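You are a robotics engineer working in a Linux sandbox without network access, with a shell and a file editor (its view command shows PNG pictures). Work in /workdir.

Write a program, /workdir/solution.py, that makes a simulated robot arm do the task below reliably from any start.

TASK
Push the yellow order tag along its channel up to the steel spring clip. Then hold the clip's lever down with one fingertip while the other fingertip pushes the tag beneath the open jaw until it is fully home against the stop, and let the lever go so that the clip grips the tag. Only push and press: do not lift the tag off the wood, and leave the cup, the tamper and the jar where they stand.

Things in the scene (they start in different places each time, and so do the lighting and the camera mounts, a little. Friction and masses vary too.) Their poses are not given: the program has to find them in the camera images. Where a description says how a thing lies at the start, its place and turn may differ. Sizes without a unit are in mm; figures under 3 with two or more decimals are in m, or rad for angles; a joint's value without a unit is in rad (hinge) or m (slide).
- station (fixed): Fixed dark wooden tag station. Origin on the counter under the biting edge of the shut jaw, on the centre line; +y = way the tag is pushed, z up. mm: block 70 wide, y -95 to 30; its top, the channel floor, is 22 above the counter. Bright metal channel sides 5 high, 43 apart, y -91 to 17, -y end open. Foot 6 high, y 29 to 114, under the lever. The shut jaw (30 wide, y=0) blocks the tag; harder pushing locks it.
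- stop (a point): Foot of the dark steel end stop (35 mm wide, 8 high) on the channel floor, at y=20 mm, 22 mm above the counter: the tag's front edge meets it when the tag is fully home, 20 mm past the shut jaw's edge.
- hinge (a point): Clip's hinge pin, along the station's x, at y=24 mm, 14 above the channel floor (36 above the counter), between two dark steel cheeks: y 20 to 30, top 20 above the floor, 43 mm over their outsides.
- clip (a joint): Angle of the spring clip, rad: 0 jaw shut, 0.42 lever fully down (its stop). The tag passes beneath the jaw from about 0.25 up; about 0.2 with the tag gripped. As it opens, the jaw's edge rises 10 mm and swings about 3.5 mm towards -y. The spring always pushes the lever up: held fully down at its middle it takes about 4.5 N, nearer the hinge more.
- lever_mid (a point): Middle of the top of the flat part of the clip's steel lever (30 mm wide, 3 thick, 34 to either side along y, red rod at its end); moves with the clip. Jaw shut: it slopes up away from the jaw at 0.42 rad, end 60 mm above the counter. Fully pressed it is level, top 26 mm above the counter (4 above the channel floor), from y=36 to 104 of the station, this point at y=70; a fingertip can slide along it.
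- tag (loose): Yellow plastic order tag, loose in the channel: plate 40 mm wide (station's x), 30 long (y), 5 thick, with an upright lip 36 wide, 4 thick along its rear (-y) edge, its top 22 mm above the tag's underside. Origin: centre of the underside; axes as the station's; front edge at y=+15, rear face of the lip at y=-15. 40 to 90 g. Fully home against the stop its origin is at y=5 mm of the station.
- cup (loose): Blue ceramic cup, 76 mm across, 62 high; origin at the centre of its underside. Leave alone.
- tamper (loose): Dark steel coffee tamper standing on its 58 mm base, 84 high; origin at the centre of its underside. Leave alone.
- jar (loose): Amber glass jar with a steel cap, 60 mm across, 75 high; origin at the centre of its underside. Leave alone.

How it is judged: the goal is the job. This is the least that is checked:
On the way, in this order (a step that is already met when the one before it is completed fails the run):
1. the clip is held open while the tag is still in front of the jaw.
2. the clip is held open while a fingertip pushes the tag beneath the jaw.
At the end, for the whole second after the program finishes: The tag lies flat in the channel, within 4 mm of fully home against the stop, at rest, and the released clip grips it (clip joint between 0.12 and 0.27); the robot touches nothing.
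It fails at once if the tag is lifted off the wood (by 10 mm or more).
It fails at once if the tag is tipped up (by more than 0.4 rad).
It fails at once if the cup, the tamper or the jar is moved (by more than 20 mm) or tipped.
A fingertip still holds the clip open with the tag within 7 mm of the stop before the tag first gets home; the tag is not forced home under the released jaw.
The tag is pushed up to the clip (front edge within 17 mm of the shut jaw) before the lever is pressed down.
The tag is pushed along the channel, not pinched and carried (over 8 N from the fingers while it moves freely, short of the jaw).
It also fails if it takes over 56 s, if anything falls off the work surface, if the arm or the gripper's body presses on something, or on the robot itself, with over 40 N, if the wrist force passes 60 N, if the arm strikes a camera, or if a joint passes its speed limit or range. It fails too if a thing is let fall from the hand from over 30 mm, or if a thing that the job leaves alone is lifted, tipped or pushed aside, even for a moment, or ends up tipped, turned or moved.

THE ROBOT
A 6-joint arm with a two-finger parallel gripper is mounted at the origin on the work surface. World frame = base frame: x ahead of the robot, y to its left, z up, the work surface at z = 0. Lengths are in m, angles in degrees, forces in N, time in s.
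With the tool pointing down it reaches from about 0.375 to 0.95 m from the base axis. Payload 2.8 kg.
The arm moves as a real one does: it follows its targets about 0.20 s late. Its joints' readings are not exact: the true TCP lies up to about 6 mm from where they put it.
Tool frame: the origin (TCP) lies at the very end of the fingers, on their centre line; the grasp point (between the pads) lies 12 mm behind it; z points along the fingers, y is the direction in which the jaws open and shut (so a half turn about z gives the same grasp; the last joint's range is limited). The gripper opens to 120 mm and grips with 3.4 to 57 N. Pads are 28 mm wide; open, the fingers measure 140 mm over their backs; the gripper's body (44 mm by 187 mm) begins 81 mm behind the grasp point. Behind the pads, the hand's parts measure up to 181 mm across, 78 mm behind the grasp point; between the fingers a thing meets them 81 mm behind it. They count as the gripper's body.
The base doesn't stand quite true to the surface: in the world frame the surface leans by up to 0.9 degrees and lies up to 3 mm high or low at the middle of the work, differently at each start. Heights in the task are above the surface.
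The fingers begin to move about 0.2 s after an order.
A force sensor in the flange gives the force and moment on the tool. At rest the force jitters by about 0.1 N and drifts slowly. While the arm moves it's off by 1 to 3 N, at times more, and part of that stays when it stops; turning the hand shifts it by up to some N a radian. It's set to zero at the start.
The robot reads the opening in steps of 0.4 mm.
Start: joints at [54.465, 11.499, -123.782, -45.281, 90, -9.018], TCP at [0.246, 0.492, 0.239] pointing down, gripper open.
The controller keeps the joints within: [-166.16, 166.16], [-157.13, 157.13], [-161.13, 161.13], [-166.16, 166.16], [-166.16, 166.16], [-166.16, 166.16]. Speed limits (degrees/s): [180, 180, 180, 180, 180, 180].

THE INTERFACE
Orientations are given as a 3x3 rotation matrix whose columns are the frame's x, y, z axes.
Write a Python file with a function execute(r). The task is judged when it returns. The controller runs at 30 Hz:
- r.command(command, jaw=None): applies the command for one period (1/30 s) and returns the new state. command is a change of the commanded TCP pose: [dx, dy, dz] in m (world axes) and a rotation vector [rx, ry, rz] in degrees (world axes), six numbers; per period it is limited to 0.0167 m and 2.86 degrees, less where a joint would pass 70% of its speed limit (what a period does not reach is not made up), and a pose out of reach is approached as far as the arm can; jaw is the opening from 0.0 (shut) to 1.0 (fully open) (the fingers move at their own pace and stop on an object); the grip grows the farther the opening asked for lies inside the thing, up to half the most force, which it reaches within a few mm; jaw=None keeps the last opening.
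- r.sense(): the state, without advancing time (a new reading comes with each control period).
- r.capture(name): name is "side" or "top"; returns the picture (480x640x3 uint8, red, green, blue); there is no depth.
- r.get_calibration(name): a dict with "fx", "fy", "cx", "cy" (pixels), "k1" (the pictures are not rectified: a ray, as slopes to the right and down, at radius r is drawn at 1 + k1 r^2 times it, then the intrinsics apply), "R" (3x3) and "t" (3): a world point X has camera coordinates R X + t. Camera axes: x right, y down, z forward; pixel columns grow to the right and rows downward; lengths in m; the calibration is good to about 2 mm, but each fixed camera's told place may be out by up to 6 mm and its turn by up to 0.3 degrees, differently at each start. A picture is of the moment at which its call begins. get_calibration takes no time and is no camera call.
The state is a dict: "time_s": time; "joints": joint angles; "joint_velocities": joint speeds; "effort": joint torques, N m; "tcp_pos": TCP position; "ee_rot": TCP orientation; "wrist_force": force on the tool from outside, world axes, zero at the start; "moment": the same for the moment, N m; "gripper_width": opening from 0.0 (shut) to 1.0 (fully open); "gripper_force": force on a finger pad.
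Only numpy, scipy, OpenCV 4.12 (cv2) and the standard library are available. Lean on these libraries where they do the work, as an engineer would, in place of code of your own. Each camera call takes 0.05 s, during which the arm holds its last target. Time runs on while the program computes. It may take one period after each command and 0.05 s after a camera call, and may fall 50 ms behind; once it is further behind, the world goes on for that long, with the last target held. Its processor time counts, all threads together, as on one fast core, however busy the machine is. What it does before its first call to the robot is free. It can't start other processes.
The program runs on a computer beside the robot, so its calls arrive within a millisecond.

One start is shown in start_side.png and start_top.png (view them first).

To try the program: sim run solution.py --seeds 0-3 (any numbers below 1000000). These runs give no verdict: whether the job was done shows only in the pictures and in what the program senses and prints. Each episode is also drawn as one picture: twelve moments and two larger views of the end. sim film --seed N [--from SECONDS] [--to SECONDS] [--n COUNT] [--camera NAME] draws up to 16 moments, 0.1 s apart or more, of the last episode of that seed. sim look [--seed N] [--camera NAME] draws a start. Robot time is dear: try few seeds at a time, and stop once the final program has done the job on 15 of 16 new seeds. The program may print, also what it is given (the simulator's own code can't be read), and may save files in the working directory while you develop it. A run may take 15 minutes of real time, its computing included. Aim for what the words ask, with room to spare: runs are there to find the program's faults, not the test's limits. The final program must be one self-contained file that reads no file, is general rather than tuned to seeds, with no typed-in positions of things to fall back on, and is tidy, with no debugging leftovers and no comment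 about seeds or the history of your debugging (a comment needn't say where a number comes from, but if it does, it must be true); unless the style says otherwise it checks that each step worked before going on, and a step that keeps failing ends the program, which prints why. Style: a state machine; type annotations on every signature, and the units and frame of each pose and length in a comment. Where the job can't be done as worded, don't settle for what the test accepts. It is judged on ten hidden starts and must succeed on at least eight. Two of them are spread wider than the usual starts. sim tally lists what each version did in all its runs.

View /workdir/start_side.png

View /workdir/start_top.png

```bash
cd /workdir; ls -la; sim --help; sim run --help; sim look --help; sim film --help; nproc; python3 -V
```

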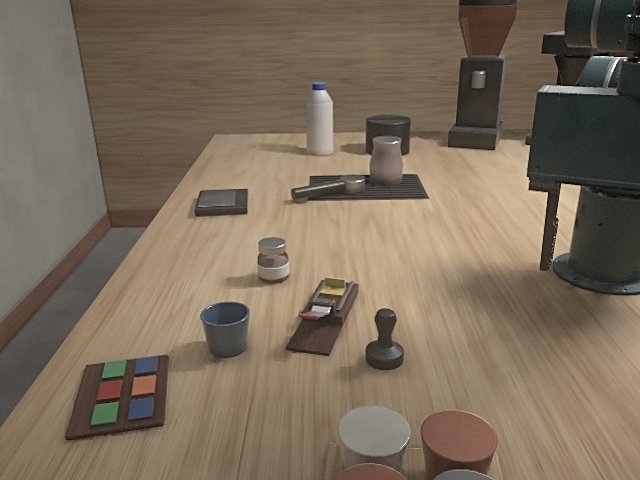

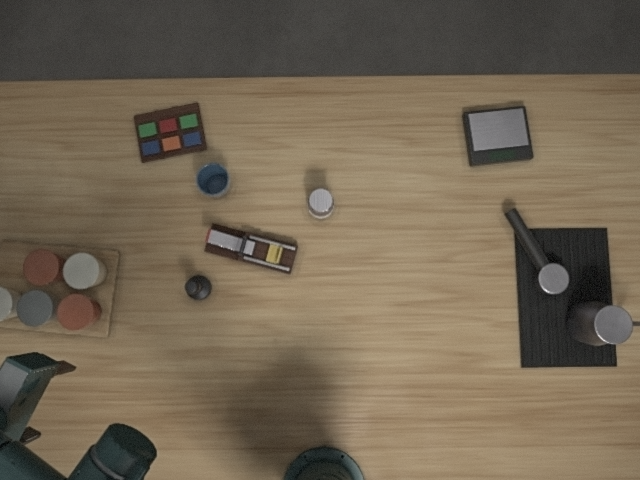

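```text
total 788
drwxr-xr-x  3 agent agent   4096 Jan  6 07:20 .
drwxr-xr-x 23 root  root    4096 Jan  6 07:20 ..
drwxr-xr-x  2 agent agent   4096 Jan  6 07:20 pics
-rw-r--r--  1 agent agent 406284 Jan  1  1970 start_side.png
-rw-r--r--  1 agent agent 382177 Jan  1  1970 start_top.png
usage: sim [-h] {run,look,film,tally} ...

positional arguments:
  {run,look,film,tally}

options:
  -h, --help            show this help message and exit
usage: sim run [-h] [--seeds SEEDS] [--film] program

positional arguments:
  program

options:
  -h, --help     show this help message and exit
  --seeds SEEDS
  --film
usage: sim look [-h] [--seed SEED] [--camera CAMERA]

options:
  -h, --help       show this help message and exit
  --seed SEED
  --camera CAMERA
usage: sim film [-h] [--seed SEED] [--from START] [--to STOP] [--n N]
                [--camera CAMERA]

options:
  -h, --help       show this help message and exit
  --seed SEED
  --from START
  --to STOP
  --n N
  --camera CAMERA
4
Python 3.13.15
```

```bash
cd /workdir; mkdir -p data; cat > grab.py <<'E'
import numpy as np, pickle, os, time
def execute(r):
    d={'s':r.sense()}
    for n in ('top','side'):
        d[n]=[r.capture(n) for _ in range(4)]
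        d['c'+n]=r.get_calibration(n)
    k=len(os.listdir('data'))
    pickle.dump(d,open(f'data/g{int(time.time()*1000)}.pkl','wb'))
    print(d['s'],d['ctop'],d['cside'])
E
sim run grab.py --seeds 0-1; ls data pics; sim look --seed 2; sim look --seed 3 --camera top
```

```text
seed 0: ran (1.7 s)
  peaks (forces smoothed over 0.04 s; joint_speed as a share of its limit): {'wrist_N': 0.13, 'joint_speed': 0.0}
  printed:
    {'time_s': 0.0, 'joints': array([  54.46355068,   11.78014027, -123.79797137,  -45.01272058,
             89.99886481,   -9.02078986]), 'joint_velocities': array([ 0.1459832 , -0.05056589, -0.29216367,  0.00157559, -0.08690606,
           -0.04700836]), 'effort': array([-1.49264837e-01, -2.33930460e+01,  2.35986654e+01, -3.85768509e+00,
            4.47818668e-03,  2.12617891e-03]), 'tcp_pos': array([0.24454988, 0.49073732, 0.23479052]), 'ee_rot': array([[ 0.44641442,  0.89480805, -0.00571923],
           [ 0.89477322, -0.44644844, -0.00804138],
           [-0.00974883, -0.00152763, -0.99995131]]), 'wrist_force': array([0., 0., 0.]), 'moment': array([-4.75420733e-05, -6.68932160e-04,  4.04644020e-04]), 'gripper_force': 0.0, 'gripper_width': 0.9997834776815455} {'fx': 514.8940169919272, 'fy': 514.8940169919272, 'cx': 318.57598283567046, 'cy': 242.17627872444368, 'k1': -0.018123099992747735, 'R': array([[-0.00732215, -0.9999524 , -0.0064483 ],
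           [-0.98940356,  0.0081797 , -0.14496095],
           [ 0.1450068 ,  0.00531855, -0.98941636]]), 't': array([-0.01199548,  0.57031732,  1.11975017])} {'fx': 594.0981772892364, 'fy': 594.0981772892364, 'cx': 321.00583759696343, 'cy': 245.27558861736725, 'k1': 0.0426658528892919, 'R': array([[-0.99832536, -0.05481444,  0.01848941],
           [-0.03897041,  0.40104591, -0.91522865],
           [ 0.04275264, -0.91441651, -0.40251044]]), 't': array([0.56681617, 0.08117729, 1.13298937])}
seed 1: ran (1.7 s)
  peaks (forces smoothed over 0.04 s; joint_speed as a share of its limit): {'wrist_N': 1.04, 'joint_speed': 0.01}
  printed:
    {'time_s': 0.0, 'joints': array([  54.47050077,   11.78353451, -124.17204846,  -45.0065198 ,
             90.00247203,   -9.01778465]), 'joint_velocities': array([-0.11516032,  0.91729539, -1.48761132,  1.02445039,  0.24287734,
            0.17472483]), 'effort': array([-3.07586468e-01, -2.29637531e+01,  1.53819225e+01, -3.80977589e+00,
           -2.48617718e-03,  4.96826258e-03]), 'tcp_pos': array([0.24253554, 0.48805543, 0.23177196]), 'ee_rot': array([[ 0.44630211,  0.89483021, -0.00966054],
           [ 0.89473294, -0.44639885, -0.01345459],
           [-0.01635203, -0.00263879, -0.99986281]]), 'wrist_force': array([0., 0., 0.]), 'moment': array([0.0077533 , 0.00516857, 0.00292153]), 'gripper_force': 0.0, 'gripper_width': 0.9997834776815455} {'fx': 514.8940169919272, 'fy': 514.8940169919272, 'cx': 318.57598283567046, 'cy': 242.17627872444368, 'k1': -0.018123099992747735, 'R': array([[-1.99987692e-02, -9.99796240e-01, -2.74359134e-03],
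           [-9.89700147e-01,  2.01857351e-02, -1.41725637e-01],
           [ 1.41752140e-01, -1.19005544e-04, -9.89902175e-01]]), 't': array([0.01019454, 0.56656373, 1.14211611])} {'fx': 594.0981772892364, 'fy': 594.0981772892364, 'cx': 321.00583759696343, 'cy': 245.27558861736725, 'k1': 0.0426658528892919, 'R': array([[-0.99940644, -0.03354473, -0.00784308],
           [-0.00633872,  0.40284425, -0.9152466 ],
           [ 0.03386124, -0.91465363, -0.40281777]]), 't': array([0.56564583, 0.05697577, 1.15626151])}
2 run
data:
g1799220071926.pkl
g1799220072007.pkl

pics:
picture: /workdir/pics/look_1.png
picture: /workdir/pics/look_2.png
```

```bash
cd /workdir; cat > v.py <<'E'
import pickle,glob,numpy as np,cv2
for i,f in enumerate(sorted(glob.glob('data/g*.pkl'))):
    d=pickle.load(open(f,'rb'))
    out=[]
    for n in('top','side'):
        im=np.mean(d[n],0); print(np.std(np.array(d[n],float),0).mean())
        hsv=cv2.cvtColor(im.astype('uint8'),cv2.COLOR_RGB2HSV)
        m=((hsv[...,0]>20)&(hsv[...,0]<35)&(hsv[...,1]>140)).astype('uint8')
        k,l,s,c=cv2.connectedComponentsWithStats(m); j=1+np.argmax(s[1:,4]); x,y=c[j].astype(int)
        if n=='top': x-=15
        else:y+=20
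        out.append(cv2.resize(im[y-60:y+60,x-65:x+65].astype('uint8'),None,fx=6,fy=6,interpolation=cv2.INTER_CUBIC))
    cv2.imwrite(f'pics/z{i}.png',np.hstack(out)[...,::-1])
E
python3 v.py
```

View /workdir/pics/z0.png

View /workdir/pics/z1.png

View /workdir/pics/look_1.png

View /workdir/pics/look_2.png

```text
1.6309561450503114
1.5731555946633013
1.6655990507835003
1.5286087480917503
```

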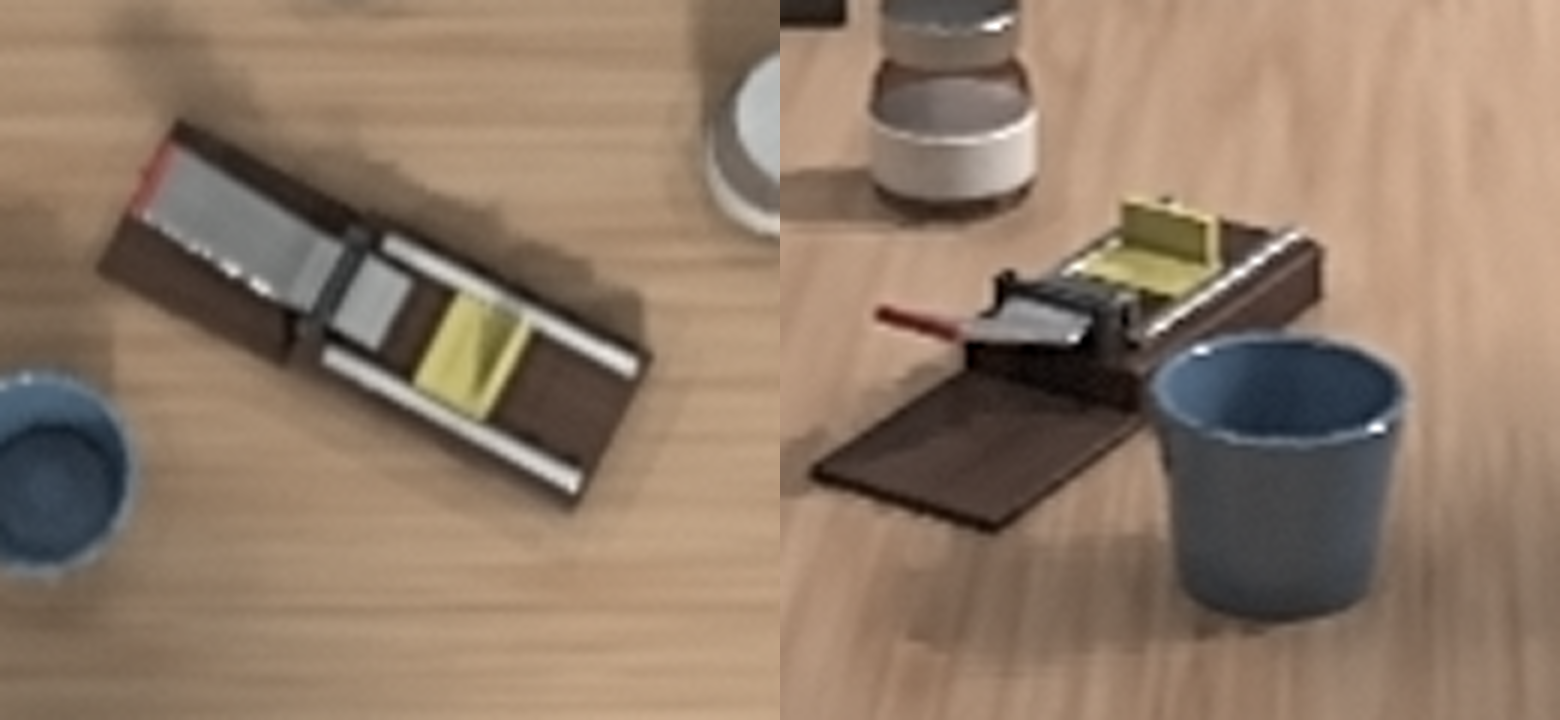

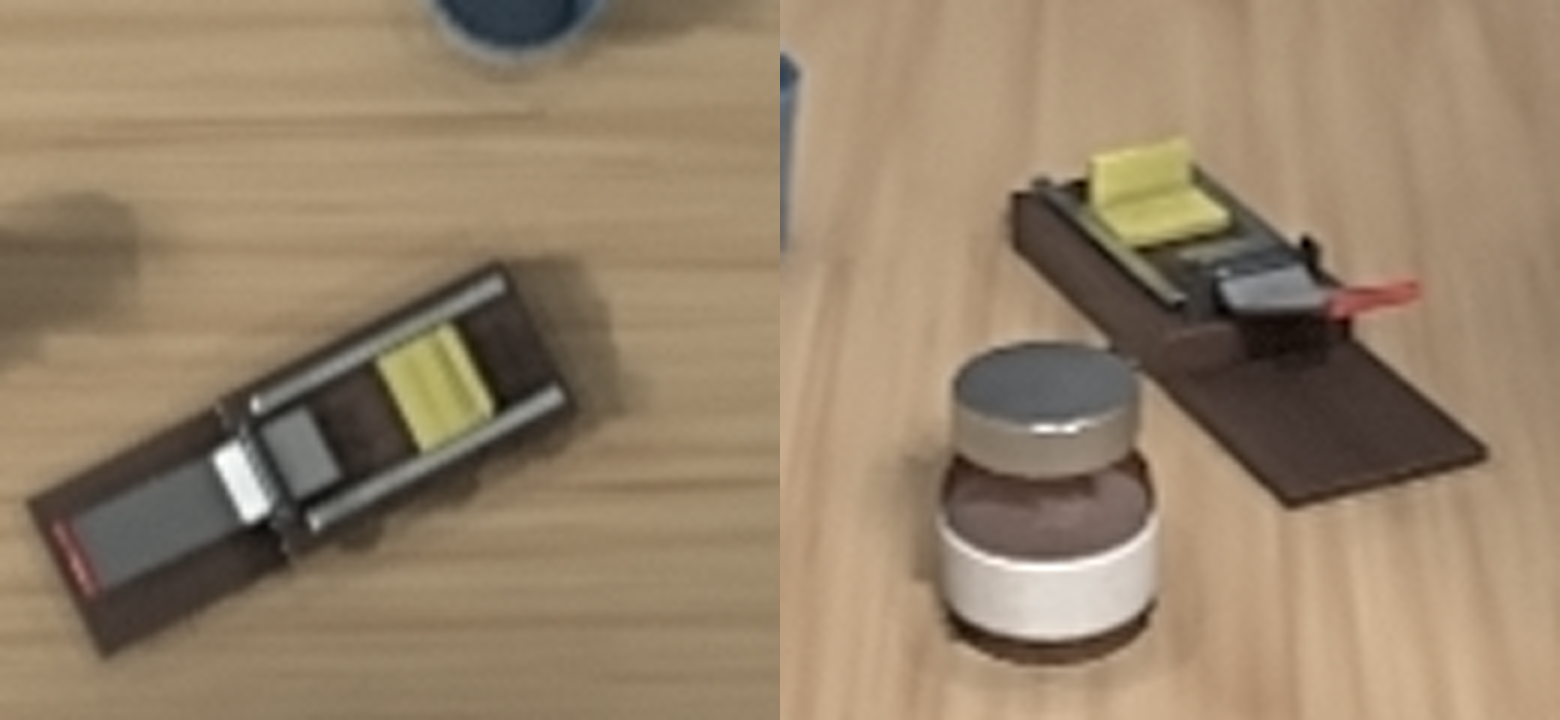

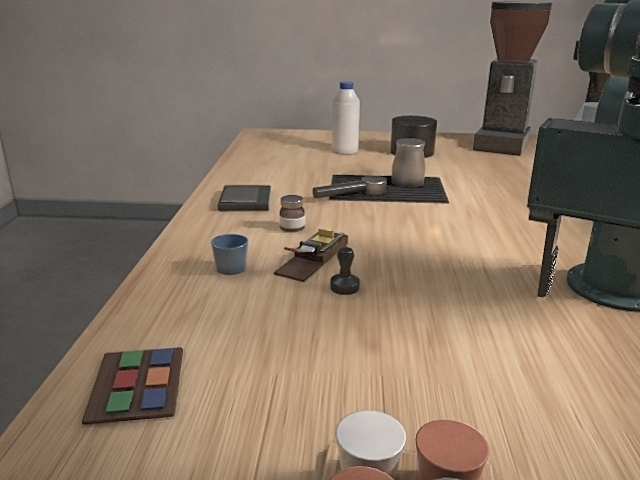

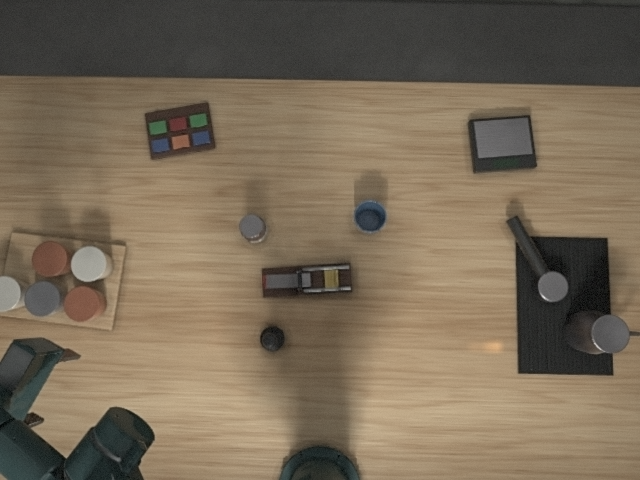

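```bash
cd /workdir; mkdir -p looks; for s in $(seq 10 39); do p=$(sim look --seed $s --camera top | awk '{print $2}'); mv $p looks/top$s.png; done; python3 -c "
import cv2,numpy as np
ims=[cv2.imread(f'looks/top{s}.png')[130:400,150:470] for s in range(10,40)]
print(cv2.imread('looks/top10.png').shape)
cv2.imwrite('pics/m.png',np.vstack([np.hstack(ims[i*6:i*6+6]) for i in range(5)]))"
```

View /workdir/pics/m.png

```text
(480, 640, 3)
```

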